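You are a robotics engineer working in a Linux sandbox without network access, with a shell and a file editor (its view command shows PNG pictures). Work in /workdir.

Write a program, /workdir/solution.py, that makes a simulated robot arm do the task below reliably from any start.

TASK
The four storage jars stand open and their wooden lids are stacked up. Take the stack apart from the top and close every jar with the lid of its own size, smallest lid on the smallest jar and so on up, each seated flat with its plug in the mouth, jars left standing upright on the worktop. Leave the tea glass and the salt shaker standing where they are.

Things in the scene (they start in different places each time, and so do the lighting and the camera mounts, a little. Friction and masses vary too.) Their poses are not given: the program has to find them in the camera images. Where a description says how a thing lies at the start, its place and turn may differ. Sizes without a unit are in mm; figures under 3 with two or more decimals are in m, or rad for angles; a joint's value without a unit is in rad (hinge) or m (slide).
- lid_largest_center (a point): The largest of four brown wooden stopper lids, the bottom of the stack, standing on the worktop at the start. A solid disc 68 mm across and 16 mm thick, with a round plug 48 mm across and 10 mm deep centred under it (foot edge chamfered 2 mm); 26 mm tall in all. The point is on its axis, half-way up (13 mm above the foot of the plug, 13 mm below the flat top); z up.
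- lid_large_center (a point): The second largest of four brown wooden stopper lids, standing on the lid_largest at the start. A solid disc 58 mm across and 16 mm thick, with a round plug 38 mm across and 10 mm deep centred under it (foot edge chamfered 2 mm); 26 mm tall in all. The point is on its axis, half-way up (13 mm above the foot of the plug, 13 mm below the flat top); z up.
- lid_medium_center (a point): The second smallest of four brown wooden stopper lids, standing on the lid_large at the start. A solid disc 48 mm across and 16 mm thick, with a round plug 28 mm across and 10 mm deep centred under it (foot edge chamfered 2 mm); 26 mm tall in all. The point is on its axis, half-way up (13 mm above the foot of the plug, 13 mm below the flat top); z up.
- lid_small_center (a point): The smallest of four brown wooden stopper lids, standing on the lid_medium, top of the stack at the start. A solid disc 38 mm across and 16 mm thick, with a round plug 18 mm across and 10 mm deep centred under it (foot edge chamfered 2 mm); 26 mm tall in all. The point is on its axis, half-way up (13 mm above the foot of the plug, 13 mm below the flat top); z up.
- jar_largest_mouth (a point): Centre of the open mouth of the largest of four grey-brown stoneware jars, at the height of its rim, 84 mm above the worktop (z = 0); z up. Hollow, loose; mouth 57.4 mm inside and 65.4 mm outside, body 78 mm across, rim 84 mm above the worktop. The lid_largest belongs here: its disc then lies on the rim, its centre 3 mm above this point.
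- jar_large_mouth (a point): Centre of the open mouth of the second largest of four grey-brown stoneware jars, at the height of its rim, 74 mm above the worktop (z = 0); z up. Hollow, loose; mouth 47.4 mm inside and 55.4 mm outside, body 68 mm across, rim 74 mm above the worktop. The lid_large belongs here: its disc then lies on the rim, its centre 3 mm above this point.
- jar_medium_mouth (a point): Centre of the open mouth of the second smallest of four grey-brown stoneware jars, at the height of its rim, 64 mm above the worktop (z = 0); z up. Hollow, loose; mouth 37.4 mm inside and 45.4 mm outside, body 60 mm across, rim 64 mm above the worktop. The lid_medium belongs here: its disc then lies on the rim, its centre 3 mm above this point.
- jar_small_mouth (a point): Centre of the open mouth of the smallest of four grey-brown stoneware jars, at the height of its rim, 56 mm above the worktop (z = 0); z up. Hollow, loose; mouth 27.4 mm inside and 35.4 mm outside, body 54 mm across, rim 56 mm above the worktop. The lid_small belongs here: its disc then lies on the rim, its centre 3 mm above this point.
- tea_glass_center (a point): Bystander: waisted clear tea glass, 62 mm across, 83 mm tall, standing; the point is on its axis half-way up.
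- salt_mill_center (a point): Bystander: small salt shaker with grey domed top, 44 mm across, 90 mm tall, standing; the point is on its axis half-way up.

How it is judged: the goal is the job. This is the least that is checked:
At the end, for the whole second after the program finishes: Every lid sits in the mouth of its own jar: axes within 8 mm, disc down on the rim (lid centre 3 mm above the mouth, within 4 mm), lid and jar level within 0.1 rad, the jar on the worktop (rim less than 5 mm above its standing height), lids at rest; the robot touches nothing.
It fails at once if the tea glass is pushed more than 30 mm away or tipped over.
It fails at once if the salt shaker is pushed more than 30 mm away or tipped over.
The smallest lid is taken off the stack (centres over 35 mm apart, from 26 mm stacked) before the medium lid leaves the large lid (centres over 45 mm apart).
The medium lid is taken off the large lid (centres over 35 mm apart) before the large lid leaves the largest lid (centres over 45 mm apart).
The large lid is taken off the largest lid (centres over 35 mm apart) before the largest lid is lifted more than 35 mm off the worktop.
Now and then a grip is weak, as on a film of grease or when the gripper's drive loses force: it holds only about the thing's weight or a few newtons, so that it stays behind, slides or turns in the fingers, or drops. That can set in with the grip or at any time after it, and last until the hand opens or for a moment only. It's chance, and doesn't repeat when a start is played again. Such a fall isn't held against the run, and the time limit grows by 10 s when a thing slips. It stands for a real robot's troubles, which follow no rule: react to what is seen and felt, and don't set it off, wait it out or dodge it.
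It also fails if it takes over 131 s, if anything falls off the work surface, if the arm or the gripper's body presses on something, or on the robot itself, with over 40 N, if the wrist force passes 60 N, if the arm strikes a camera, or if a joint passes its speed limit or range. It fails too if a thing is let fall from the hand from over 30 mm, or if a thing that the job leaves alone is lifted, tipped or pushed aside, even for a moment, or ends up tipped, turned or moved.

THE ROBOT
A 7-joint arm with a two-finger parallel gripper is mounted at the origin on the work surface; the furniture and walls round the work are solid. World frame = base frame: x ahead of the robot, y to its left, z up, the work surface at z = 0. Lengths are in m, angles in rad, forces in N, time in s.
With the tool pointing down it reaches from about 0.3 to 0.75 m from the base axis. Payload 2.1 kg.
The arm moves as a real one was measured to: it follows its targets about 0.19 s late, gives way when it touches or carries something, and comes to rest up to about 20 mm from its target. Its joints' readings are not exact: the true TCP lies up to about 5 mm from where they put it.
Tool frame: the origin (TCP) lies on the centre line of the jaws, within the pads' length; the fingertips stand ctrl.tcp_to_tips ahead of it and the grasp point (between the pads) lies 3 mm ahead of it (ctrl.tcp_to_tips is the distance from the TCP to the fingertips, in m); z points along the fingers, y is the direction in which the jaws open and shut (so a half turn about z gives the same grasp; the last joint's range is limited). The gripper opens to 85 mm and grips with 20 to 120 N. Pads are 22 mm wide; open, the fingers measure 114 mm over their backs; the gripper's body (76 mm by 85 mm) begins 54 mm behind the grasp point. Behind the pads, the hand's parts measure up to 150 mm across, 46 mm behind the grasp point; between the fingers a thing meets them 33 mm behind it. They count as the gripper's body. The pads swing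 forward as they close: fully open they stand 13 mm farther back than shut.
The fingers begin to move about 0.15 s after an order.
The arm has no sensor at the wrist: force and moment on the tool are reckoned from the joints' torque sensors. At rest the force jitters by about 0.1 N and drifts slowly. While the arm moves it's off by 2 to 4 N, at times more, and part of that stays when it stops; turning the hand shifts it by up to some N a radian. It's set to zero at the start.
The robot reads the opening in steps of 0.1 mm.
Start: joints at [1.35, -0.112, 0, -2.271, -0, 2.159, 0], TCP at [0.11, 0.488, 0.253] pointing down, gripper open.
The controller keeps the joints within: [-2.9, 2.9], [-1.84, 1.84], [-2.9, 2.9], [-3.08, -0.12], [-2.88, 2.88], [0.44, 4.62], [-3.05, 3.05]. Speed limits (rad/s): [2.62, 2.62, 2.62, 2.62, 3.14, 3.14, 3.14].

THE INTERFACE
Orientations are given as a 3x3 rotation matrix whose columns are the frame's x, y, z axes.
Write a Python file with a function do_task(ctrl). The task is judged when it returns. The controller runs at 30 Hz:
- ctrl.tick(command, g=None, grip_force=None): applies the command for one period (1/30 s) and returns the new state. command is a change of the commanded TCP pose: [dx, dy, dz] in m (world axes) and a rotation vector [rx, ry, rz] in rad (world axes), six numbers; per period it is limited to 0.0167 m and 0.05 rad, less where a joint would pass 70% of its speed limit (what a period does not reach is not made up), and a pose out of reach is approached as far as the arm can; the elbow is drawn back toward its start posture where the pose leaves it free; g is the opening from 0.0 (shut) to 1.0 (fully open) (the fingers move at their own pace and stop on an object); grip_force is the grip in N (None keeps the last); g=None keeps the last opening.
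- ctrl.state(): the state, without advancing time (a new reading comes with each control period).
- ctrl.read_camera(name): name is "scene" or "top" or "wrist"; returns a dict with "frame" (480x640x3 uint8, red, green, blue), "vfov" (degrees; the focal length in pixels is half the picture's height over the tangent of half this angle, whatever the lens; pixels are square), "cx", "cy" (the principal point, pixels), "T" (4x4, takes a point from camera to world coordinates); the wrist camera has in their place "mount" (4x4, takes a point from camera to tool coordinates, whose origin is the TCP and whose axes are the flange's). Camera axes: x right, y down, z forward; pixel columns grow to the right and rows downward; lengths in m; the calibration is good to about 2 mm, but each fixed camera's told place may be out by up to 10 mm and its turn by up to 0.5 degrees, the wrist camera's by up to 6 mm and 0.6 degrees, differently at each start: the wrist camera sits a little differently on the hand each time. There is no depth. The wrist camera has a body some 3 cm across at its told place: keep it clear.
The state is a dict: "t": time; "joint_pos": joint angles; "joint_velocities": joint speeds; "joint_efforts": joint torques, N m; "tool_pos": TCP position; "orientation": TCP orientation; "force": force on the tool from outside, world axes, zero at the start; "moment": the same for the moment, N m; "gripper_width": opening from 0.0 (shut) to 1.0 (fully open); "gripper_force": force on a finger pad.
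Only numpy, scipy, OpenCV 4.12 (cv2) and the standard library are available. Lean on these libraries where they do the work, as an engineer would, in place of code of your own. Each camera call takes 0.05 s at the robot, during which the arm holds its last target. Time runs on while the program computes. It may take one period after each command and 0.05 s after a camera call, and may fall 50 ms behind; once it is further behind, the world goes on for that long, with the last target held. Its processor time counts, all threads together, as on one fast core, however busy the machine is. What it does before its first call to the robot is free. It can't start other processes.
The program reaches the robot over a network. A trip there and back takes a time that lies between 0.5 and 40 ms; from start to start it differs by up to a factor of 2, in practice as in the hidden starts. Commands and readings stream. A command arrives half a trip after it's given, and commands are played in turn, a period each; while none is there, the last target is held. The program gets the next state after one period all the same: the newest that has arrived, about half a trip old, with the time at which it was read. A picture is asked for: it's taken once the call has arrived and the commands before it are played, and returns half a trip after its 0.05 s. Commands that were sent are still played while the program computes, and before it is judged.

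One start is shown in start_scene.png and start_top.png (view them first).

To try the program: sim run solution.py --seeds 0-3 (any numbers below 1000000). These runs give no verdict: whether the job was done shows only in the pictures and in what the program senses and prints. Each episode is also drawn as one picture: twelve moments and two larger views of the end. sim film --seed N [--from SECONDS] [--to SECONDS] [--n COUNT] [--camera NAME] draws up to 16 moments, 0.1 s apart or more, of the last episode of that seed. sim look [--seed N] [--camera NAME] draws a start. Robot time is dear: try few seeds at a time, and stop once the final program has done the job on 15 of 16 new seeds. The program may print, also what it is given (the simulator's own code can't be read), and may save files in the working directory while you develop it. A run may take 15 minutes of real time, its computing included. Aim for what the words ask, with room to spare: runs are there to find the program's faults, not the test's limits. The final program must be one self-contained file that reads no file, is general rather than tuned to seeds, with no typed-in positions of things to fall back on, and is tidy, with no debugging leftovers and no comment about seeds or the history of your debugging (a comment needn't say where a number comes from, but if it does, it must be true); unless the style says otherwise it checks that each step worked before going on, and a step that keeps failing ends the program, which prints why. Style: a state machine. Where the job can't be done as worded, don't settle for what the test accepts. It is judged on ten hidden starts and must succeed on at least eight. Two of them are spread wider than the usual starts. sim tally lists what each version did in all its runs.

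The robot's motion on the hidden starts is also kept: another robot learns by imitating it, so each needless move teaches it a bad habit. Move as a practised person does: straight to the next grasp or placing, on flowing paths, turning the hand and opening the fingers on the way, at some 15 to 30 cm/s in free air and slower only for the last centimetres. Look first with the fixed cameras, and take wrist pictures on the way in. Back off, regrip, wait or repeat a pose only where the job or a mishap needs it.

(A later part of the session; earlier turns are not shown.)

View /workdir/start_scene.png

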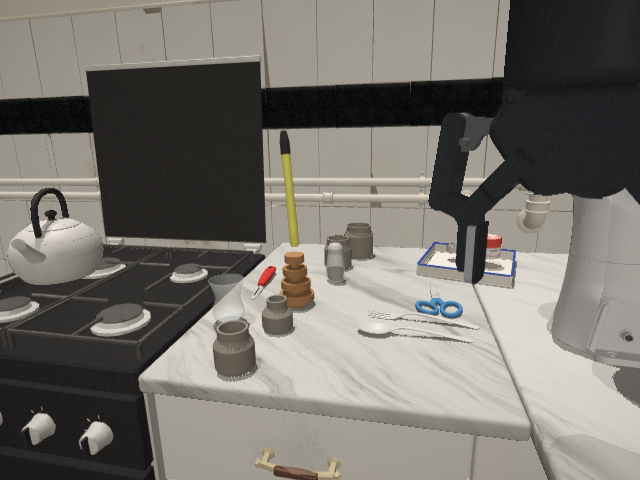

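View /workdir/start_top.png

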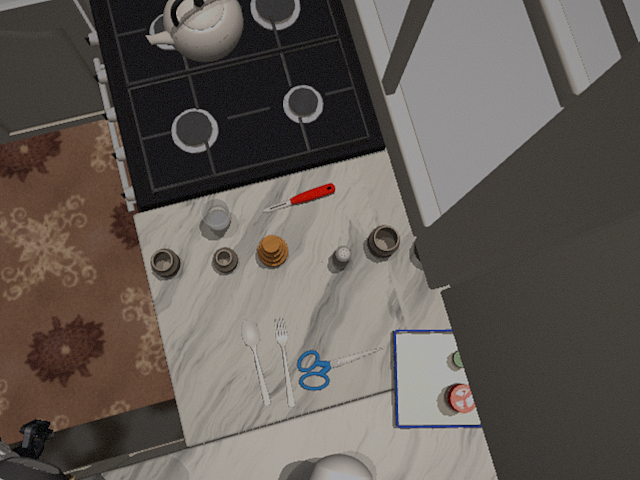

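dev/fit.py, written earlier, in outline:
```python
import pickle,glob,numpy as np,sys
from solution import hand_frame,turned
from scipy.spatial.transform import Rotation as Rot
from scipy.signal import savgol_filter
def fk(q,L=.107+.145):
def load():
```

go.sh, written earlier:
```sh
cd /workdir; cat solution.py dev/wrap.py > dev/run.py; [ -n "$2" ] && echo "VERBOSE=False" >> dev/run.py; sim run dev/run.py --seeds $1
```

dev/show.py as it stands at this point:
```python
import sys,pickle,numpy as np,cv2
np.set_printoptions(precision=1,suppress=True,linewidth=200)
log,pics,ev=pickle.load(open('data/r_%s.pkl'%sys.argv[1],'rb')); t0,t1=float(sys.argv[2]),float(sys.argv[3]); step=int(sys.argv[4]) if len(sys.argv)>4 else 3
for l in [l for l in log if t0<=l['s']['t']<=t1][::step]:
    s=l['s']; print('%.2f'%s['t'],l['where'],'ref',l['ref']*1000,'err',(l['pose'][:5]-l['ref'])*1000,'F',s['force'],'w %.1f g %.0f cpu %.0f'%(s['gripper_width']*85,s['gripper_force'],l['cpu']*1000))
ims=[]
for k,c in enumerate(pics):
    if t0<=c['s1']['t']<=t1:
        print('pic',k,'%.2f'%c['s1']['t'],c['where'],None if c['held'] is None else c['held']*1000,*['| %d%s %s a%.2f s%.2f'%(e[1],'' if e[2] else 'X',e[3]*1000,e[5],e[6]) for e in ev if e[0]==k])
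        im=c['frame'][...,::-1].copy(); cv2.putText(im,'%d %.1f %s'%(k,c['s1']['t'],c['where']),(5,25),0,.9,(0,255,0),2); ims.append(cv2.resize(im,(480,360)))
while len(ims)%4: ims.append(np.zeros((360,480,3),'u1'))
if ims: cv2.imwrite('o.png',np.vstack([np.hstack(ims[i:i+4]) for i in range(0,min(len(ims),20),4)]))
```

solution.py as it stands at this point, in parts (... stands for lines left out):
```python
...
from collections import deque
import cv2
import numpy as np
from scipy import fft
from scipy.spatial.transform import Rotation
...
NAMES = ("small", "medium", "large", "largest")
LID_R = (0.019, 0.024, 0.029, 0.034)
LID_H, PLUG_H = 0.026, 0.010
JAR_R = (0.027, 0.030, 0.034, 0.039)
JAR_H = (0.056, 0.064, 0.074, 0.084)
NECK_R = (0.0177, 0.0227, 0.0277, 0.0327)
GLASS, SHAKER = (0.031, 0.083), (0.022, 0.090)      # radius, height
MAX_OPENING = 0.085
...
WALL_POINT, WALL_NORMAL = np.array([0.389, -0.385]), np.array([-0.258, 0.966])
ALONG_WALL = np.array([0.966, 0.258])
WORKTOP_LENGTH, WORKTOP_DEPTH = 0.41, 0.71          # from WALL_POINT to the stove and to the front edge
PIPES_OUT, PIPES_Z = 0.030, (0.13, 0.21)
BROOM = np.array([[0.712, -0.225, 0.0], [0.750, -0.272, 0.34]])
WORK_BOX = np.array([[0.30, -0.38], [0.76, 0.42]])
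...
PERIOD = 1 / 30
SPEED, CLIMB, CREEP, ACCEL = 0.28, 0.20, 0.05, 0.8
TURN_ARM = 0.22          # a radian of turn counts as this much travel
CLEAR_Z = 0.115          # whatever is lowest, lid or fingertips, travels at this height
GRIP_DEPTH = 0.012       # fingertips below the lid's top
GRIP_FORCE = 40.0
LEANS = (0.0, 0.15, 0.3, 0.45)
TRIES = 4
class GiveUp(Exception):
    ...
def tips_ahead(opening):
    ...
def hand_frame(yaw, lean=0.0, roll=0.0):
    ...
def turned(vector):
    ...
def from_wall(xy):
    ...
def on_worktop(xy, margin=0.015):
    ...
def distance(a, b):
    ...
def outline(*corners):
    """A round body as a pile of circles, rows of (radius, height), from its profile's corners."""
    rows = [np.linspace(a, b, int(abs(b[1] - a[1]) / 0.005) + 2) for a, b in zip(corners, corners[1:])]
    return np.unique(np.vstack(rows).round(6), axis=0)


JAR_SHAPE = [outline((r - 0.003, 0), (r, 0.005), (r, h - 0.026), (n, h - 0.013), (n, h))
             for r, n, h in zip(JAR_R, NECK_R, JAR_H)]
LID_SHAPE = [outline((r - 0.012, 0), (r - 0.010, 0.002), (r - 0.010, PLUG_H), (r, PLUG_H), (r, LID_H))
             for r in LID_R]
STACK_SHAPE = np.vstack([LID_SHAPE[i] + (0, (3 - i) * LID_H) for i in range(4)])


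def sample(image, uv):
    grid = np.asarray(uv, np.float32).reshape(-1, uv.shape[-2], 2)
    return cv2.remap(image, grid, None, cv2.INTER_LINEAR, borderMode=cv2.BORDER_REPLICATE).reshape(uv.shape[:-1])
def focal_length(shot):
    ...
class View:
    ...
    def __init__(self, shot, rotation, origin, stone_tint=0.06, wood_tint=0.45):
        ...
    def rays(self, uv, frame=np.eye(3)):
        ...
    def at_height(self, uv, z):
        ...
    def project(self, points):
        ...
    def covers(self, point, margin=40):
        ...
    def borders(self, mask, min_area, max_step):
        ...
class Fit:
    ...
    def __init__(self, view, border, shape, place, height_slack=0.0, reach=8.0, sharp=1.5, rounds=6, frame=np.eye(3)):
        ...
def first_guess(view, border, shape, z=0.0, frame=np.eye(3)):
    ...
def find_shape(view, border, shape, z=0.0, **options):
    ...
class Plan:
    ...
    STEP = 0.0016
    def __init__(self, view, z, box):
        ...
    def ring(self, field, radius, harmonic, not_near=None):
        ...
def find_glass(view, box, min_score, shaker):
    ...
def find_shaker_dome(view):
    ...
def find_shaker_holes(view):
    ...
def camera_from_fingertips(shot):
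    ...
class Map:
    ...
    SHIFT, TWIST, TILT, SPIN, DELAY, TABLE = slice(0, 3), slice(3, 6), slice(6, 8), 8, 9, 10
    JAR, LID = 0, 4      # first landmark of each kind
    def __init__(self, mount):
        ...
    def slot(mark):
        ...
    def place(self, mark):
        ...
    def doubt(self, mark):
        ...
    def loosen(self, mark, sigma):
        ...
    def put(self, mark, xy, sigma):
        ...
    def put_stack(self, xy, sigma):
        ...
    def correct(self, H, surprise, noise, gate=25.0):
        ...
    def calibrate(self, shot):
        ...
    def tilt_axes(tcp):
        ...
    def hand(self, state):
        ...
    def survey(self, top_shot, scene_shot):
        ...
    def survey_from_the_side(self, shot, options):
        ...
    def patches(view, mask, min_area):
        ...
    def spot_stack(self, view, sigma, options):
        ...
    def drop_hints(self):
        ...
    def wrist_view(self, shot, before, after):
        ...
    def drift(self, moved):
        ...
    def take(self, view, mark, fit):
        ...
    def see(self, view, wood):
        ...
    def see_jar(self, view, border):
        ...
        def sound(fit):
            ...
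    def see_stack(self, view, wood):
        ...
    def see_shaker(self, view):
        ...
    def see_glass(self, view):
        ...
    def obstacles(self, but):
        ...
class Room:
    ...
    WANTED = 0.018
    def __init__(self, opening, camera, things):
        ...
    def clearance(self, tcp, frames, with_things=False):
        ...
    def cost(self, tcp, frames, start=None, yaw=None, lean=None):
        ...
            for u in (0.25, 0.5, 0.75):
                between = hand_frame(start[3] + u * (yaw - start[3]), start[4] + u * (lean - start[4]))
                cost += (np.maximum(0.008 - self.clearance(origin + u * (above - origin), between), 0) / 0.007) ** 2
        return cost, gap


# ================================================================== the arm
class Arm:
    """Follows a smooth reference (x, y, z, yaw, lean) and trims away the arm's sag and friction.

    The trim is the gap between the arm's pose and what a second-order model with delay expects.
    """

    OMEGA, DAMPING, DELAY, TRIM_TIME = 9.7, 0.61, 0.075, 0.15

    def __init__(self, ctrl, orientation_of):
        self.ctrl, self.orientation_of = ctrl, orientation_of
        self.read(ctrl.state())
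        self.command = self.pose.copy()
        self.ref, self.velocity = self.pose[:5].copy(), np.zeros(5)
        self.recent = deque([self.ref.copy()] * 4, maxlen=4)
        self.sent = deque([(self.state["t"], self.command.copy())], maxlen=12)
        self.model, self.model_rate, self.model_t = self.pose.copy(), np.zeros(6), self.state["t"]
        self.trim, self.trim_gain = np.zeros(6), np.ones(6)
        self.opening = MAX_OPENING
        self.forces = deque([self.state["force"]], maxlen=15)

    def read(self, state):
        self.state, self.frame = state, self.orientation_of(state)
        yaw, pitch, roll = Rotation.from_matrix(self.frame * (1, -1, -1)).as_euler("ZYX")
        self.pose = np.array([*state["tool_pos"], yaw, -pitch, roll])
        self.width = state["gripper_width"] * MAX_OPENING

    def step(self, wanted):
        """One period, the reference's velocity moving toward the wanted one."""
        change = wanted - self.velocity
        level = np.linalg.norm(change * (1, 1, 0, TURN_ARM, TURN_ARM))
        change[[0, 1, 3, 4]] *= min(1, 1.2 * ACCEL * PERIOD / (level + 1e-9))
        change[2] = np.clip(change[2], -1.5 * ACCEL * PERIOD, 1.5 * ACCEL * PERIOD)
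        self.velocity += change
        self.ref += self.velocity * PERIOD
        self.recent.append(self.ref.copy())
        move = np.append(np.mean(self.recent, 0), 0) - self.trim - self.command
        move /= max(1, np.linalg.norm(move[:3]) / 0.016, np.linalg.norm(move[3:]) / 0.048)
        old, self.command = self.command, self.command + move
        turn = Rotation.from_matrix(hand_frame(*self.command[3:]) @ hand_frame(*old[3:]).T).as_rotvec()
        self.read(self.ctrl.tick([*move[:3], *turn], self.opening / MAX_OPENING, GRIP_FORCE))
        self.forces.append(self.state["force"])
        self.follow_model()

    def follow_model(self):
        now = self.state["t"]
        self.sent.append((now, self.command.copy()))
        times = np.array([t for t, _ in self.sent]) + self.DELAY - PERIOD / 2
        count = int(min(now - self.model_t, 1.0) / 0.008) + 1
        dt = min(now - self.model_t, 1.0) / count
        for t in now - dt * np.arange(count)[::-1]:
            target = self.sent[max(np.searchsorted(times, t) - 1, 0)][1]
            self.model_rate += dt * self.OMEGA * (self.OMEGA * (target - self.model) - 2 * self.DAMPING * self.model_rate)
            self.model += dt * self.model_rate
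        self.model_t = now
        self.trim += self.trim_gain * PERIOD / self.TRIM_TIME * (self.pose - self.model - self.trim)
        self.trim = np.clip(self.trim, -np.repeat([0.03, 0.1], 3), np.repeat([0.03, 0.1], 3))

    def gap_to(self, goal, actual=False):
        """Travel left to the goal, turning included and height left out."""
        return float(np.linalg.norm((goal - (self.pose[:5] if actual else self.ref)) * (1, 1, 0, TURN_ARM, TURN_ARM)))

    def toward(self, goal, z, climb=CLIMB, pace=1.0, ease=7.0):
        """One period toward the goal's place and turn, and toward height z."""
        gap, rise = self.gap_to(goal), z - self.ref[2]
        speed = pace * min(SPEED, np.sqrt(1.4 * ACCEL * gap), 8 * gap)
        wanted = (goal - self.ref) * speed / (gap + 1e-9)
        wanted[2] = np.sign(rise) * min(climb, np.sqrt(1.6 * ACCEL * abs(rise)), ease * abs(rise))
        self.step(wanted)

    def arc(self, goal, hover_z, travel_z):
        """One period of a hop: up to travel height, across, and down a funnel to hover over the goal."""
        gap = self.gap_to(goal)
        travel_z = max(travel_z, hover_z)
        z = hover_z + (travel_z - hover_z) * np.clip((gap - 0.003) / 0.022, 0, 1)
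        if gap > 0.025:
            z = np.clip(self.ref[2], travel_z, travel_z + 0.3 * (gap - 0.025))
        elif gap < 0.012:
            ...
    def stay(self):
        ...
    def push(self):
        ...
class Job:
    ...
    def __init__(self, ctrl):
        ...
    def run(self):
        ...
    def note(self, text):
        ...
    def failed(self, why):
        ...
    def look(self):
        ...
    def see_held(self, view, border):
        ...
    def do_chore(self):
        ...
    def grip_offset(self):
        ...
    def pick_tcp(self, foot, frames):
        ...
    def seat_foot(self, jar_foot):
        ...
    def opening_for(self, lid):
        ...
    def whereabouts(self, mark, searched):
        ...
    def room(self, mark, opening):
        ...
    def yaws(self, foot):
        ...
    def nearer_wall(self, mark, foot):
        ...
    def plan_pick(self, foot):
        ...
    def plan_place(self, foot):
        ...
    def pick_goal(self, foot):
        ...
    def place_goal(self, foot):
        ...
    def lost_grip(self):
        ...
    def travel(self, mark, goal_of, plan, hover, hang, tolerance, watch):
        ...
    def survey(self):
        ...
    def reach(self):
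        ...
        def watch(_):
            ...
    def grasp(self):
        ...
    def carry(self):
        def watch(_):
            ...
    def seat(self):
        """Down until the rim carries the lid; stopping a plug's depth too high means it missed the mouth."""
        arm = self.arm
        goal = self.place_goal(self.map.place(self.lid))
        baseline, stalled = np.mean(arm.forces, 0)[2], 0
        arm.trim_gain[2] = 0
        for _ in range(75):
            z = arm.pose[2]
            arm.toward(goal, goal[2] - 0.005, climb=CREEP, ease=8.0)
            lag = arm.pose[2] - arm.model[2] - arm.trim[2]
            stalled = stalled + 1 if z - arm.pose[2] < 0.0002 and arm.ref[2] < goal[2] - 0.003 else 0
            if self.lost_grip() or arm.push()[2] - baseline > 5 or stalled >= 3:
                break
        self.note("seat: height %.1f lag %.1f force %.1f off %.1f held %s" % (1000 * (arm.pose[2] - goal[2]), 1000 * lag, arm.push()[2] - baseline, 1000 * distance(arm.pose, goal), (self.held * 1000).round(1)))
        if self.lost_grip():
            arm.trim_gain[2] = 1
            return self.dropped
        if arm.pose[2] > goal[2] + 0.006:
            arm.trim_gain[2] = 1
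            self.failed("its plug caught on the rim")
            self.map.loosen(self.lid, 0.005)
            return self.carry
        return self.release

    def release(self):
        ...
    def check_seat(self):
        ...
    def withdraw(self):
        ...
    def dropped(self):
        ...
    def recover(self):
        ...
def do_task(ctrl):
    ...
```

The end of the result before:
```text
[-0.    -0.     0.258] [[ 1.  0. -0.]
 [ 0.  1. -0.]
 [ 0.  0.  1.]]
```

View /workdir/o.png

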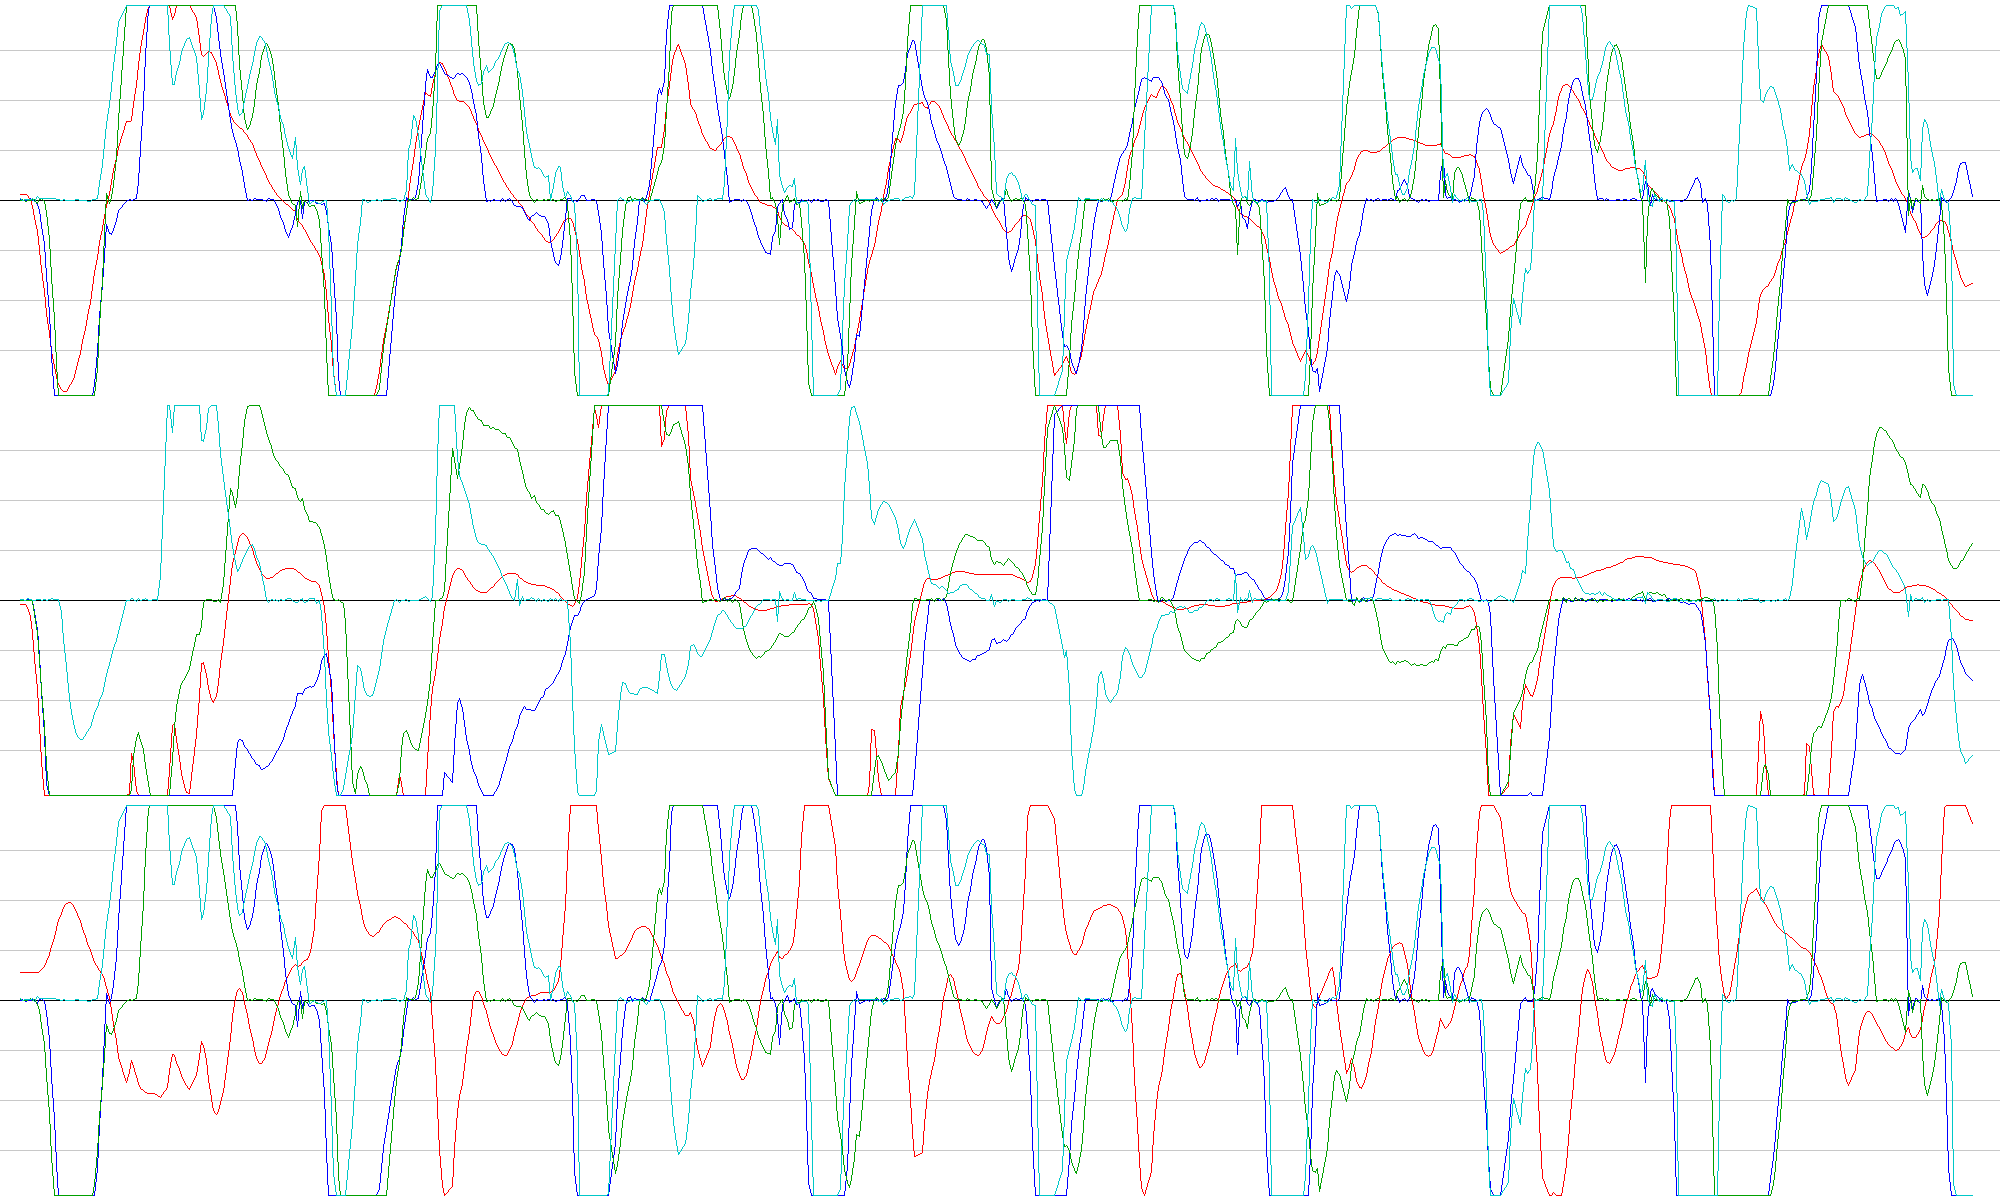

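```bash
cd /workdir; cat > dev/sur.py <<'E'
import sys; sys.path.insert(0,'dev')
from fit import *
from scipy.optimize import least_squares
Q0=np.array([1.35,-.112,0,-2.271,0,2.159,0]); L=.258
MS=[4.97,.65,3.23,3.59,1.23,1.67,1.7]; CM=[(0,0,-.03),(0,-.03,0),(.027,.039,-.066),(-.053,.104,.027),(-.012,.041,-.038),(.06,-.014,-.01),(0,0,.12)]; IN=[.02,.02,.02,.02,.02,.004,.006]
def mass(Ts):
    M=np.zeros((7,7))
    for i in range(7):
        c=Ts[i][:3,3]+Ts[i][:3,:3]@CM[i]; Z=np.zeros((3,7)); V=np.zeros((3,7))
        for j in range(i+1): Z[:,j]=Ts[j][:3,2]; V[:,j]=np.cross(Z[:,j],c-Ts[j][:3,3])
        M+=MS[i]*V.T@V+IN[i]*Z.T@Z
    return M
def ik(q,p,R,gain):
    for k in range(2):
        pp,RR,J,_=fk(q,L); Ji=np.linalg.pinv(J); q=q+Ji@np.r_[p-pp,Rot.from_matrix(R@RR.T).as_rotvec()]
        if k==0: q=q+gain*(np.eye(7)-Ji@J)@(Q0-q)
    return q
P0=np.r_[np.log([40,30,50,25,35,25,10]),np.log([4,6,5,5,3,2,1]),np.log([750,15,37,2]),np.log([1,1,1,1,.6,.4,.3]),np.log([.2,.05]),2.5,0.,0.03,0]
def advance(P,q,v,qd,J,M,dt):
    E=np.exp(P); Jv=J[:3].T@J[:3]; Jw=J[3:].T@J[3:]; I=np.eye(7)
    K=E[:,:7,None]*I+E[:,14,None,None]*Jv+E[:,15,None,None]*Jw; D=E[:,7:14,None]*I+E[:,16,None,None]*Jv+E[:,17,None,None]*Jw
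    Mm=M*E[:,30,None,None]+(E[:,[25]*4+[26]*3])[:,:,None]*I; A=Mm+dt*D
    b=np.einsum('bij,bj->bi',Mm,v)+dt*(np.einsum('bij,bj->bi',K,qd-q)-P[:,27,None]*J[2]); f=E[:,18:25]*dt
    w=v.copy()
    for _ in range(4):
        for i in range(7):
            r=b[:,i]-(A[:,i]*w).sum(1)+A[:,i,i]*w[:,i]; w[:,i]=np.sign(r)*np.maximum(np.abs(r)-f[:,i],0)/A[:,i,i]
    return q+dt*w,w
if __name__=='__main__':
  data=[]
  for S,cmd in load():
    t=np.array([s['t'] for s in S]); Q=np.array([s['joint_pos'] for s in S]); n=min(len(t),620); t,Q,cmd=t[:n],Q[:n],cmd[:n]
    best=None
    for g in (0.01,.02,.035,.05,.1):
        q=Q0.copy(); qd=[]
        for c in cmd: q=ik(q,c[:3],hand_frame(*c[3:]),g); qd.append(q)
        qd=np.array(qd); e=np.std(qd[:-6,2]-Q[6:,2]); print(g,round(e,4),end='; ')
        if best is None or e<best[0]: best=(e,qd)
    print(); F=[fk(q,L) for q in Q]; data.append((t,Q,best[1],[f[2] for f in F],[mass(f[3]) for f in F]))
  def run(P):
    out=[]
    for t,Q,qd,Js,Ms in data:
        q=np.tile(Q[0],(len(P),1)); v=0*q; tp=t[0]-1/30
        tt=np.c_[t-1/30,t].ravel(); qq=np.repeat(np.vstack([qd[:1],qd]),2,0)[1:-1]
        for k in range(len(t)):
            n=max(1,int(round((t[k]-tp)*90))); dt=(t[k]-tp)/n
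            for j in range(n):
                x=tp+(j+1)*dt-P[:,29]; q,v=advance(P,q,v,np.stack([np.interp(x,tt,qq[:,i]) for i in range(7)],1),Js[k],Ms[k],dt)
            tp=t[k]; out.append(((q-Q[k])@Js[k].T)*(1000,1000,1000,200,200,100))
    return np.concatenate(out,1)
  P=P0.copy(); sc=np.r_[np.ones(27),2,1,.03,1]; lam=10
  for it in range(12):
    R=run(np.vstack([P,P+np.diag(sc*.02)])); r=R[0]; Jm=((R[1:]-r)/.02).T; w=1/np.sqrt(1+(r/2)**2)
    print(it,r.reshape(-1,6).std(0),flush=True)
    H=Jm.T@(Jm*w[:,None])+5*np.eye(31); g=Jm.T@(w*r)+5*(P-P0)/sc
    C=np.array([P-sc*np.linalg.solve(H+l*np.eye(31),g) for l in (1,30,300,3000,3e4)]); P=C[np.sqrt(4+run(C)**2).sum(1).argmin()]
  print(np.exp(P[:27]),P[27:]); np.save('data/P.npy',P)
E
time python3 dev/sur.py
```

```text
0.01 0.1937; 0.02 0.188; 0.035 0.1849; 0.05 0.1837; 0.1 0.1825; 
0.01 0.2137; 0.02 0.2117; 0.035 0.2102; 0.05 0.2095; 0.1 0.2089; 
0.01 0.164; 0.02 0.1617; 0.035 0.1614; 0.05 0.1619; 0.1 0.1631; 
0 [11.091 12.49  12.304  3.733  5.961  3.498]
1 [ 5.07   5.092 10.457  3.164  5.311  0.89 ]
2 [ 5.386  3.137 10.191  3.079  5.263  0.632]
3 [ 5.212  2.619 10.232  3.058  5.263  0.598]
4 [5.404 2.248 9.951 3.057 4.956 0.57 ]
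5 [4.758 2.193 9.407 3.071 4.723 0.546]
6 [4.756 2.249 9.109 3.134 4.504 0.577]
7 [3.759 2.99  8.66  3.021 3.583 0.651]
8 [3.584 2.489 8.292 3.001 3.521 0.712]
9 [3.558 2.499 8.212 3.159 3.335 0.69 ]
10 [3.487 2.559 8.192 2.891 3.257 0.59 ]
11 [3.415 2.548 8.206 2.834 3.177 0.58 ]
[271.932 125.084 236.758 196.706   2.418   3.413   3.162  41.581  17.454  34.494  35.881   0.466   0.431   0.497   5.566   1.451   1.438   0.351   0.335   3.862   0.27    3.386   0.065   0.134
   0.061   4.058   0.043] [-1.112  0.     0.045 -6.994]

real	2m58.951s
user	3m0.201s
sys	0m0.330s
```

```bash
cd /workdir; cat > dev/q.py <<'E'
import sys; sys.path.insert(0,'dev')
from sur import *
for S,cmd in load()[::2]:
    Q=np.array([s['joint_pos'] for s in S])[:400]; print(Q[::40])
    for mask in ([1]*7,[0,1,1,1,1,1,0],[0,0,1,0,0,0,0],[0,0,1,0,1,0,0]):
      for g in (0,.01,.02,.05,.1,.2):
        q=Q0.copy(); qd=[]
        for c in cmd[:400]:
            for k in range(2):
                pp,RR,J,_=fk(q,L); Ji=np.linalg.pinv(J); q=q+Ji@np.r_[c[:3]-pp,Rot.from_matrix(hand_frame(*c[3:])@RR.T).as_rotvec()]
                if k==0: q=q+g*(np.eye(7)-Ji@J)@((Q0-q)*mask)
            qd.append(q)
        print(g,np.sqrt(np.mean((np.array(qd)[:-6,2]-Q[6:,2])**2)).round(3),end='; ')
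      print(mask)
E
python3 dev/q.py
```

```text
[[ 1.35  -0.105  0.    -2.27   0.     2.159  0.   ]
 [ 0.988 -0.175 -0.26  -2.395 -0.042  2.21   0.021]
 [ 0.719  0.01  -0.29  -2.229 -0.015  2.227  0.023]
 [ 0.39   0.125 -0.309 -2.214  0.032  2.319  0.027]
 [ 0.203  0.16  -0.235 -2.178  0.037  2.322  0.027]
 [-0.011  0.242 -0.219 -2.076  0.06   2.322  0.027]
 [-0.083  0.245 -0.136 -2.065  0.058  2.32   0.041]
 [-0.13   0.3   -0.087 -2.063  0.049  2.345  0.047]]
0 0.407; 0.01 0.383; 0.02 0.374; 0.05 0.366; 0.1 0.364; 0.2 0.362; [1, 1, 1, 1, 1, 1, 1]
0 0.407; 0.01 0.14; 0.02 0.016; 0.05 0.119; 0.1 0.175; 0.2 0.205; [0, 1, 1, 1, 1, 1, 0]
0 0.407; 0.01 0.155; 0.02 0.028; 0.05 0.113; 0.1 0.172; 0.2 0.203; [0, 0, 1, 0, 0, 0, 0]
0 0.407; 0.01 0.146; 0.02 0.021; 0.05 0.117; 0.1 0.174; 0.2 0.204; [0, 0, 1, 0, 1, 0, 0]
[[ 1.35  -0.105 -0.    -2.27  -0.     2.159  0.   ]
 [ 1.042 -0.237 -0.179 -2.406 -0.05   2.172  0.207]
 [ 0.636  0.238 -0.298 -2.161  0.087  2.384  0.341]
 [ 0.524  0.286 -0.185 -2.161  0.093  2.45   0.304]
 [ 0.068  0.096 -0.323 -2.323  0.036  2.419 -0.255]
 [-0.075  0.298 -0.191 -2.282  0.108  2.574 -0.32 ]
 [ 0.049  0.133 -0.003 -2.328  0.004  2.455  0.072]
 [ 0.258  0.339  0.082 -2.161 -0.046  2.491  0.404]
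 [ 0.195  0.176 -0.016 -2.207 -0.019  2.384  0.226]
 [-0.016  0.323 -0.092 -2.162  0.041  2.48  -0.107]]
0 0.421; 0.01 0.416; 0.02 0.413; 0.05 0.411; 0.1 0.411; 0.2 0.411; [1, 1, 1, 1, 1, 1, 1]
0 0.421; 0.01 0.12; 0.02 0.018; 0.05 0.089; 0.1 0.135; 0.2 0.16; [0, 1, 1, 1, 1, 1, 0]
0 0.421; 0.01 0.147; 0.02 0.038; 0.05 0.076; 0.1 0.126; 0.2 0.154; [0, 0, 1, 0, 0, 0, 0]
0 0.421; 0.01 0.126; 0.02 0.022; 0.05 0.087; 0.1 0.134; 0.2 0.16; [0, 0, 1, 0, 1, 0, 0]
```

```bash
cd /workdir; sed -i 's/@(Q0-q)$/@((Q0-q)*[0,1,1,1,1,1,0])/; s/for g in (0.01,.02,.035,.05,.1)/for g in (.018,.02,.022)/; s/range(12)/range(8)/' dev/sur.py; time python3 dev/sur.py
```

```text
0.018 0.018; 0.02 0.0116; 0.022 0.0084; 
0.018 0.0154; 0.02 0.0092; 0.022 0.0059; 
0.018 0.0203; 0.02 0.014; 0.022 0.0121; 
0 [ 8.814 12.262  5.884  1.6    2.502  3.527]
1 [2.823 4.992 1.763 0.831 1.596 0.888]
2 [1.642 2.401 1.224 0.414 0.529 0.433]
3 [1.447 1.517 1.136 0.397 0.562 0.366]
4 [1.397 1.196 1.253 0.392 0.536 0.362]
5 [1.367 1.165 1.253 0.399 0.551 0.39 ]
6 [1.363 1.154 1.272 0.389 0.549 0.411]
7 [1.361 1.153 1.278 0.391 0.549 0.422]
[ 24.248  10.098  33.543  42.271  70.081  24.915  17.471   3.258   2.402   6.721   9.399   7.989   3.813   2.234 242.986  20.362  19.999   2.907   0.222   0.283   0.53    0.737   1.905   0.813
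   0.342   0.085   0.038] [ 1.704  0.     0.099 -0.508]

real	1m33.525s
user	1m34.455s
sys	0m0.317s
```

```bash
cd /workdir; python3 - <<'E'
s=open('solution.py').read()
a=s.index("class Arm:"); b=s.index("    def gap_to(")
s=s[:a]+'''class Arm:
    """Follows a smooth reference (x, y, z, yaw, lean) and corrects for the arm's sag and friction.

    The error is the gap between the arm's pose and that of an ideal arm, second order with a delay.
    A slow trim takes out the sag; a nudge that saturates early breaks the joints' static friction.
    """

    OMEGA, DAMPING, DELAY = 9.7, 0.75, 0.075
    TRIM_RATE, TRIM_SPEED = 2.0, 0.08
    NUDGE = np.array([0.004, 0.002, 0.002, 0.006, 0.012, 0.012])    # outward, sideways, up, and the three angles
    NUDGE_AT = np.array([0.002, 0.002, 0.003, 0.012, 0.012, 0.012])

    def __init__(self, ctrl, orientation_of):
        self.ctrl, self.orientation_of = ctrl, orientation_of
        self.read(ctrl.state())
        self.command = self.pose.copy()
        self.ref, self.velocity = self.pose[:5].copy(), np.zeros(5)
        self.recent = deque([self.ref.copy()] * 4, maxlen=4)
        self.sent = deque([(self.state["t"], self.pose.copy())], maxlen=12)
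        self.ideal, self.ideal_rate = self.pose.copy(), np.zeros(6)
        self.trim, self.correcting = np.zeros(6), np.ones(6)
        self.opening = MAX_OPENING
        self.forces = deque([self.state["force"]], maxlen=15)

    def read(self, state):
        self.state, self.frame = state, self.orientation_of(state)
        yaw, pitch, roll = Rotation.from_matrix(self.frame * (1, -1, -1)).as_euler("ZYX")
        self.pose = np.array([*state["tool_pos"], yaw, -pitch, roll])
        self.width = state["gripper_width"] * MAX_OPENING

    def correction(self):
        error = (self.ideal - self.pose) * self.correcting
        calm = 1 / (1 + (np.hypot(*self.ideal_rate[:2]) / self.TRIM_SPEED) ** 2)
        limit = np.repeat([0.025, 0.08], 3)
        self.trim = np.clip(self.trim + calm * self.TRIM_RATE * PERIOD * error, -limit, limit)
        axes = np.eye(6)
        axes[:2, :3] = Map.tilt_axes(self.pose)
        return self.trim + (self.NUDGE * np.tanh(axes @ error / self.NUDGE_AT)) @ axes

    def step(self, wanted):
        """One period, the reference's velocity moving toward the wanted one."""
        change = wanted - self.velocity
        level = np.linalg.norm(change * (1, 1, 0, TURN_ARM, TURN_ARM))
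        change[[0, 1, 3, 4]] *= min(1, 1.2 * ACCEL * PERIOD / (level + 1e-9))
        change[2] = np.clip(change[2], -1.5 * ACCEL * PERIOD, 1.5 * ACCEL * PERIOD)
        self.velocity += change
        self.ref += self.velocity * PERIOD
        self.recent.append(self.ref.copy())
        smooth = np.append(np.mean(self.recent, 0), 0)
        move = smooth + self.correction() - self.command
        move /= max(1, np.linalg.norm(move[:3]) / 0.016, np.linalg.norm(move[3:]) / 0.048)
        old, self.command = self.command, self.command + move
        turn = Rotation.from_matrix(hand_frame(*self.command[3:]) @ hand_frame(*old[3:]).T).as_rotvec()
        self.read(self.ctrl.tick([*move[:3], *turn], self.opening / MAX_OPENING, GRIP_FORCE))
        self.forces.append(self.state["force"])
        self.follow(smooth)

    def follow(self, smooth):
        """Bring the ideal arm up to the time of the newest reading."""
        now = self.state["t"]
        span = min(now - self.sent[-1][0], 1.0)
        self.sent.append((now, smooth))
        times = np.array([t for t, _ in self.sent]) + self.DELAY - PERIOD / 2
        count = int(span / 0.008) + 1
        dt = span / count
        for t in now - dt * np.arange(count)[::-1]:
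            target = self.sent[max(np.searchsorted(times, t) - 1, 0)][1]
            self.ideal_rate += dt * self.OMEGA * (self.OMEGA * (target - self.ideal) - 2 * self.DAMPING * self.ideal_rate)
            self.ideal += dt * self.ideal_rate

'''+s[b:]
s=s.replace("arm.trim_gain[2]","arm.correcting[2]").replace("arm.pose[2] - arm.model[2] - arm.trim[2]","arm.pose[2] - arm.ideal[2]")
open('solution.py','w').write(s)
E
cat > dev/tune.py <<'E'
import os; os.environ['OMP_NUM_THREADS']=os.environ['OPENBLAS_NUM_THREADS']='1'
import sys; sys.path.insert(0,'dev')
from sur import *
import solution as S, multiprocessing as mp
P=np.load('data/P.npy')[None]
class Fake:
    def __init__(s,p,yaw,extra):
        s.p=np.array(p); s.R=hand_frame(yaw); q=Q0.copy(); q[0]=np.arctan2(p[1],p[0])
        for _ in range(8): q=ik(q,s.p,s.R,.3)
        s.qd=q; s.q=q[None].copy(); s.v=0*s.q; s.t=0; s.h=[(-1,q)]; s.d=P[0,29]+extra; s.F=fk(q,L)
    def state(s): return dict(t=s.t,tool_pos=s.F[0],orientation=s.F[1],force=np.zeros(3),gripper_width=1)
    def wait(s,n):
        J=s.F[2]; M=mass(s.F[3])
        for _ in range(n):
            s.t+=1/90; qd=[q for t,q in s.h[-8:] if t<=s.t-s.d or t==s.h[-8:][0][0]][-1]; s.q,s.v=advance(P,s.q,s.v,qd,J,M,1/90)
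        s.F=fk(s.q[0],L)
    def tick(s,c,g,f):
        s.p=s.p+c[:3]; s.R=turned(c[3:])@s.R; s.qd=ik(s.qd,s.p,s.R,.022); s.h.append((s.t,s.qd)); s.wait(3); return s.state()
def trial(a):
    par,seed=a
    for k,v in par.items(): setattr(S.Arm,k,np.array(v))
    rng=np.random.default_rng(seed); f=Fake([.5,.1,.15],0,rng.uniform(-.01,.015)); arm=S.Arm(f,lambda s:s['orientation']); out=[]; side=1; yaw=0
    for hop in range(6):
        side=-side
        if rng.random()<.3: yaw=rng.uniform(-1.2,1.2)
        goal=np.array([rng.uniform(.38,.64),.05+side*rng.uniform(.05,.28),rng.uniform(.03,.11),yaw,0]); looks=[.16,.07,.012]; n=0
        while True:
            arm.arc(goal,goal[2]+.018,.145)
            if looks and arm.gap_to(goal,True)<looks[0]: looks.pop(0); f.wait(6)
            if arm.gap_to(goal)<.01:
                n+=1
                if not looks and S.distance(arm.pose,goal)<.0025*(1+n/60) and arm.ref[2]<goal[2]+.026: break
        e=[]
        while arm.pose[2]>goal[2]+.001 and len(e)<60: arm.toward(goal,goal[2]-.003,climb=.05,ease=8); e.append((S.distance(arm.pose,goal),arm.pose[2]-goal[2],np.hypot(*arm.pose[4:])))
        e=np.array(e); out.append((n/30,e[e[:,1]<.011,0].max()*1000,e[-1,0]*1000,e[-1,2]*1000,len(e)/30))
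        for _ in range(8): arm.toward(goal,goal[2])
    return out
base=dict(DAMPING=.75,TRIM_RATE=2.,TRIM_SPEED=.08,NUDGE=[.004,.002,.002,.006,.012,.012],NUDGE_AT=[.002,.002,.003,.012,.012,.012],DELAY=.075)
if __name__=='__main__':
  with mp.Pool(4) as pool:
    for ch in eval(sys.argv[1]):
        r=np.concatenate(pool.map(trial,[({**base,**ch},s) for s in range(8)])); print(ch,'mean',r.mean(0).round(2),'max',r.max(0).round(2),flush=True)
E
time python3 dev/tune.py "[{},dict(NUDGE=[0]*6),dict(NUDGE=[0]*6,TRIM_SPEED=9,TRIM_RATE=2.8),dict(TRIM_RATE=1.),dict(TRIM_RATE=3.5),dict(TRIM_SPEED=.03),dict(TRIM_SPEED=.3),dict(NUDGE=[.007,.003,.002,.006,.012,.012],NUDGE_AT=[.004,.003,.003,.012,.012,.012]),dict(NUDGE=[.007,.003,.002,.006,.012,.012]),dict(NUDGE=[.004,.002,.002,.006,.025,.025]),dict(NUDGE=[.004,.002,.002,.0,.0,.0]),dict(DAMPING=.62),dict(DAMPING=.9)]"
```

```text
{} mean [0.55 1.21 0.88 4.81 0.73] max [0.63 2.79 2.76 9.9  0.87]
{'NUDGE': [0, 0, 0, 0, 0, 0]} mean [0.7  1.42 1.06 4.44 0.7 ] max [ 0.9   2.75  2.67 20.58  0.9 ]
{'NUDGE': [0, 0, 0, 0, 0, 0], 'TRIM_SPEED': 9, 'TRIM_RATE': 2.8} mean [0.88 2.36 1.48 4.21 0.68] max [ 1.33  6.    2.97 12.39  0.8 ]
{'TRIM_RATE': 1.0} mean [0.53 1.21 0.95 6.8  0.74] max [ 0.6   2.34  2.13 13.37  0.87]
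{'TRIM_RATE': 3.5} mean [0.56 1.35 1.04 2.99 0.71] max [0.67 3.21 3.19 7.77 0.87]
{'TRIM_SPEED': 0.03} mean [0.53 1.22 0.95 4.81 0.74] max [ 0.67  2.71  2.67 11.42  0.87]
{'TRIM_SPEED': 0.3} mean [0.62 1.38 1.17 4.84 0.69] max [ 0.8   2.41  2.41 13.02  0.8 ]
{'NUDGE': [0.007, 0.003, 0.002, 0.006, 0.012, 0.012], 'NUDGE_AT': [0.004, 0.003, 0.003, 0.012, 0.012, 0.012]} mean [0.52 1.26 0.89 4.69 0.74] max [0.6  2.71 2.57 9.95 0.87]
{'NUDGE': [0.007, 0.003, 0.002, 0.006, 0.012, 0.012]} mean [0.51 1.89 1.27 3.93 0.76] max [ 0.6   3.39  2.71 10.99  0.87]
{'NUDGE': [0.004, 0.002, 0.002, 0.006, 0.025, 0.025]} mean [0.54 1.35 0.96 4.7  0.73] max [0.7  3.06 1.99 6.98 0.87]
{'NUDGE': [0.004, 0.002, 0.002, 0.0, 0.0, 0.0]} mean [0.57 1.26 0.84 5.62 0.71] max [ 0.67  3.45  2.68 21.47  0.87]
{'DAMPING': 0.62} mean [0.47 1.12 0.78 4.42 0.75] max [ 0.6   2.21  2.19 10.12  0.83]
{'DAMPING': 0.9} mean [0.66 1.63 1.06 4.89 0.7 ] max [0.73 3.25 2.7  9.67 0.83]

real	2m29.229s
user	8m44.397s
sys	0m0.474s
```

```bash
cd /workdir; python3 - <<'E'
s=open('solution.py').read()
s=s.replace("OMEGA, DAMPING, DELAY = 9.7, 0.75, 0.075","OMEGA, DAMPING, DELAY = 9.7, 0.62, 0.075").replace("TRIM_RATE, TRIM_SPEED = 2.0, 0.08","TRIM_RATE, TRIM_SPEED = 1.6, 0.08")
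s=s.replace("""             for r in LID_R]
STACK""","""             for r in np.multiply(LID_R, 0.99)]      # the lids are faceted, so they look a little smaller
STACK""")
open('solution.py','w').write(s)
E
cat > dev/grip.py <<'E'
import sys,pickle,numpy as np
for k in sys.argv[1:]:
    log,_,_=pickle.load(open('data/r_%s.pkl'%k,'rb')); last=None; out=[]
    for l in log:
        s=l['s']; cur=(s['gripper_width']*85,s['gripper_force'])
        if l['where'] in('carry','seat','recover'):
            if last is None or abs(cur[0]-last[0])>.35 or abs(cur[1]-last[1])>4: out.append('%s%.1f%s:%.1f/%.0f'%('\n   ' if last is None else '',s['t'],l['where'][0],*cur)); last=cur
        else: last=None
    print(k,*out[:70])
E
bash dev/go.sh 0,2,4,11,20 q | grep -v drawn | tee out.txt; python3 dev/grip.py $(grep key out.txt | awk '{print $2}')
```

```text
seed 0: ran (28.91 s, 0.07 s of it while the program computed)
  peaks (forces smoothed over 0.04 s; joint_speed as a share of its limit): {'wrist_N': 8.91, 'joint_speed': 0.41}
  printed:
      7.4 s  seat: height -3.4 lag 1.8 force 0.2 off 0.7 held [ 2.2 -0.5 35.9]
      8.1 s  check [-0.8  0.1 -1. ] arc 1.00 support 91
      8.1 s  small jar closed
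     14.1 s  seat: height 1.7 lag 6.1 force 1.5 off 0.6 held [-0.  -0.3 31.9]
     14.8 s  check [ 0.6  0.4 -0.3] arc 0.83 support 94
     14.8 s  medium jar closed
     20.3 s  seat: height 2.3 lag 7.2 force 0.8 off 1.2 held [-0.1  0.1 28.6]
     21.1 s  check [ 1.4  0.6 -1.1] arc 0.75 support 65
     21.1 s  large jar closed
     26.7 s  seat: height 2.7 lag 7.0 force 6.2 off 1.2 held [-1.1  0.2 26.5]
     27.5 s  check [ 1.2  1.2 -0.3] arc 1.00 support 101
     27.5 s  largest jar closed
    cal [-1.2, 2.3, 2.4, 4.8, -1.4, 0.6, 4.7, -1.7, -31.7, -53.6, 0.1] wall [195, 116, 513, 650, 398]
    key 29593
seed 2: ran (31.62 s, 0.09 s of it while the program computed)
  peaks (forces smoothed over 0.04 s; joint_speed as a share of its limit): {'wrist_N': 8.69, 'joint_speed': 0.31}
  printed:
      7.8 s  seat: height -1.1 lag 3.8 force 1.1 off 0.9 held [ 1.1 -0.3 33.1]
      8.6 s  check [ 0.3 -1.3 -0.5] arc 1.00 support 91
      8.6 s  small jar closed
     14.7 s  seat: height 2.6 lag 6.9 force 2.4 off 2.1 held [ 0.2  0.  30.2]
     15.4 s  check [ 2.2 -1.2  1. ] arc 1.00 support 88
     15.4 s  medium jar closed
     22.5 s  seat: height 3.2 lag 7.8 force 1.5 off 1.5 held [-0.3  0.1 27.7]
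     23.3 s  check [ 2.6 -2.8 -0.3] arc 0.88 support 69
     23.3 s  large jar closed
     29.4 s  seat: height 3.2 lag 8.2 force 1.4 off 0.9 held [-0.3  0.  25.5]
     30.2 s  check [ 1.4  0.  -0.1] arc 1.00 support 101
     30.2 s  largest jar closed
    cal [-1.8, 0.7, 0.5, 0.5, -0.6, -0.1, 1.0, -3.3, -38.3, -58.2, -0.0] wall [330, 635, 528, 179, 173]
    key 28054
seed 4: ran (28.45 s)
  peaks (forces smoothed over 0.04 s; joint_speed as a share of its limit): {'wrist_N': 8.57, 'joint_speed': 0.46}
  printed:
      7.2 s  seat: height -1.5 lag 3.0 force 5.5 off 0.3 held [ 1.1 -0.4 34.9]
      8.0 s  check [ 0.1  0.6 -1.1] arc 0.92 support 86
      8.0 s  small jar closed
     13.2 s  seat: height 0.8 lag 2.6 force 8.3 off 0.4 held [ 0.1 -0.1 31.8]
     14.0 s  check [ 1.1  0.1 -0.3] arc 1.00 support 122
     14.0 s  medium jar closed
     18.5 s  seat: height 1.8 lag 5.8 force 5.2 off 1.2 held [ 0.5  0.  29.6]
     19.3 s  check [ 0.2  1.4 -0.3] arc 0.92 support 100
     19.3 s  large jar closed
     26.3 s  seat: height 1.1 lag 5.9 force 0.9 off 0.2 held [-4.5 -0.2 25.7]
     27.0 s  check [ 0.1 -0.1  0.4] arc 1.00 support 97
     27.0 s  largest jar closed
    cal [1.6, -0.0, -3.3, 1.3, -1.1, 0.5, 2.4, 0.2, -27.9, -54.0, 0.7] wall [281, 551, 635, 101, 522]
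    key 29377
seed 11: ran (37.36 s, 0.06 s of it while the program computed)
  peaks (forces smoothed over 0.04 s; joint_speed as a share of its limit): {'wrist_N': 7.78, 'joint_speed': 0.35}
  printed:
     10.0 s  seat: height -0.7 lag 4.3 force 0.8 off 1.1 held [-2.9 -0.2 32.8]
     10.7 s  check [ 1.  -1.  -1.5] arc 0.92 support 63
     10.7 s  small jar closed
     18.5 s  seat: height 0.4 lag 5.4 force 2.2 off 2.3 held [-3.2  0.2 32.1]
     19.3 s  check [ 1.5 -0.  -1.4] arc 1.00 support 106
     19.3 s  medium jar closed
     26.9 s  seat: height 4.3 lag 8.4 force 1.0 off 0.9 held [-5.4  0.3 26.2]
     27.8 s  check [ 0.9 -0.8  1.9] arc 0.79 support 57
     27.8 s  large jar closed
     35.2 s  seat: height 3.7 lag 8.5 force 2.5 off 0.9 held [-6.1  0.5 21.6]
     35.9 s  check [ 1.1 -0.2 -0.1] arc 1.00 support 82
     35.9 s  largest jar closed
    cal [-3.2, 1.4, -1.7, -1.5, -6.2, 0.3, 6.6, -1.5, -34.2, -63.5, 0.0] wall [594, 514, 579, 232, 54]
    key 26819
seed 20: ran (31.02 s, 0.07 s of it while the program computed)
  peaks (forces smoothed over 0.04 s; joint_speed as a share of its limit): {'wrist_N': 7.49, 'joint_speed': 0.3}
  printed:
      8.7 s  seat: height 0.6 lag 5.4 force 0.7 off 0.9 held [-0.3 -0.5 33.7]
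      9.4 s  check [-0.7  0.7 -1.2] arc 0.96 support 81
      9.4 s  small jar closed
     15.4 s  seat: height 2.7 lag 5.6 force 5.2 off 0.3 held [-1.1  0.  30.3]
     16.2 s  check [ 0.6 -1.2 -0.4] arc 1.00 support 120
     16.2 s  medium jar closed
     22.2 s  seat: height 1.3 lag 6.5 force 1.6 off 1.2 held [ 0.   0.  30.6]
     23.1 s  check [ 1.6 -1.9 -0.4] arc 1.00 support 93
     23.1 s  large jar closed
     28.8 s  seat: height 2.8 lag 7.4 force 5.1 off 1.2 held [-1.  -0.  25.6]
     29.6 s  check [-0.7 -1.1  0.1] arc 1.00 support 102
     29.6 s  largest jar closed
    cal [1.4, 0.1, 2.4, 0.1, -6.5, 0.4, 3.1, -1.3, -31.2, -57.2, 0.4] wall [80, 510, 569, 130, 262]
    key 29958
5 run
29593 
   4.3c:36.0/40 4.4c:36.3/33 4.5c:37.0/11 4.5c:37.2/6 
   10.9c:46.0/41 
   17.6c:56.1/42 
   23.4c:66.0/44
28054 
   5.1c:36.0/40 
   10.8c:46.1/41 11.1c:46.3/32 11.1c:46.4/28 
   18.9c:56.0/42 
   26.8c:65.9/45
29377 
   4.2c:36.0/40 
   10.5c:46.1/41 13.2s:46.1/47 
   15.9c:56.1/42 
   22.0c:65.9/46
26819 
   5.8c:36.1/40 
   14.4c:46.1/41 
   22.8c:55.9/42 
   31.6c:65.9/45
29958 
   4.9c:36.0/40 8.6s:36.0/44 8.7s:36.0/40 
   11.9c:46.0/41 
   18.9c:56.0/42 
   25.8c:66.0/44
```

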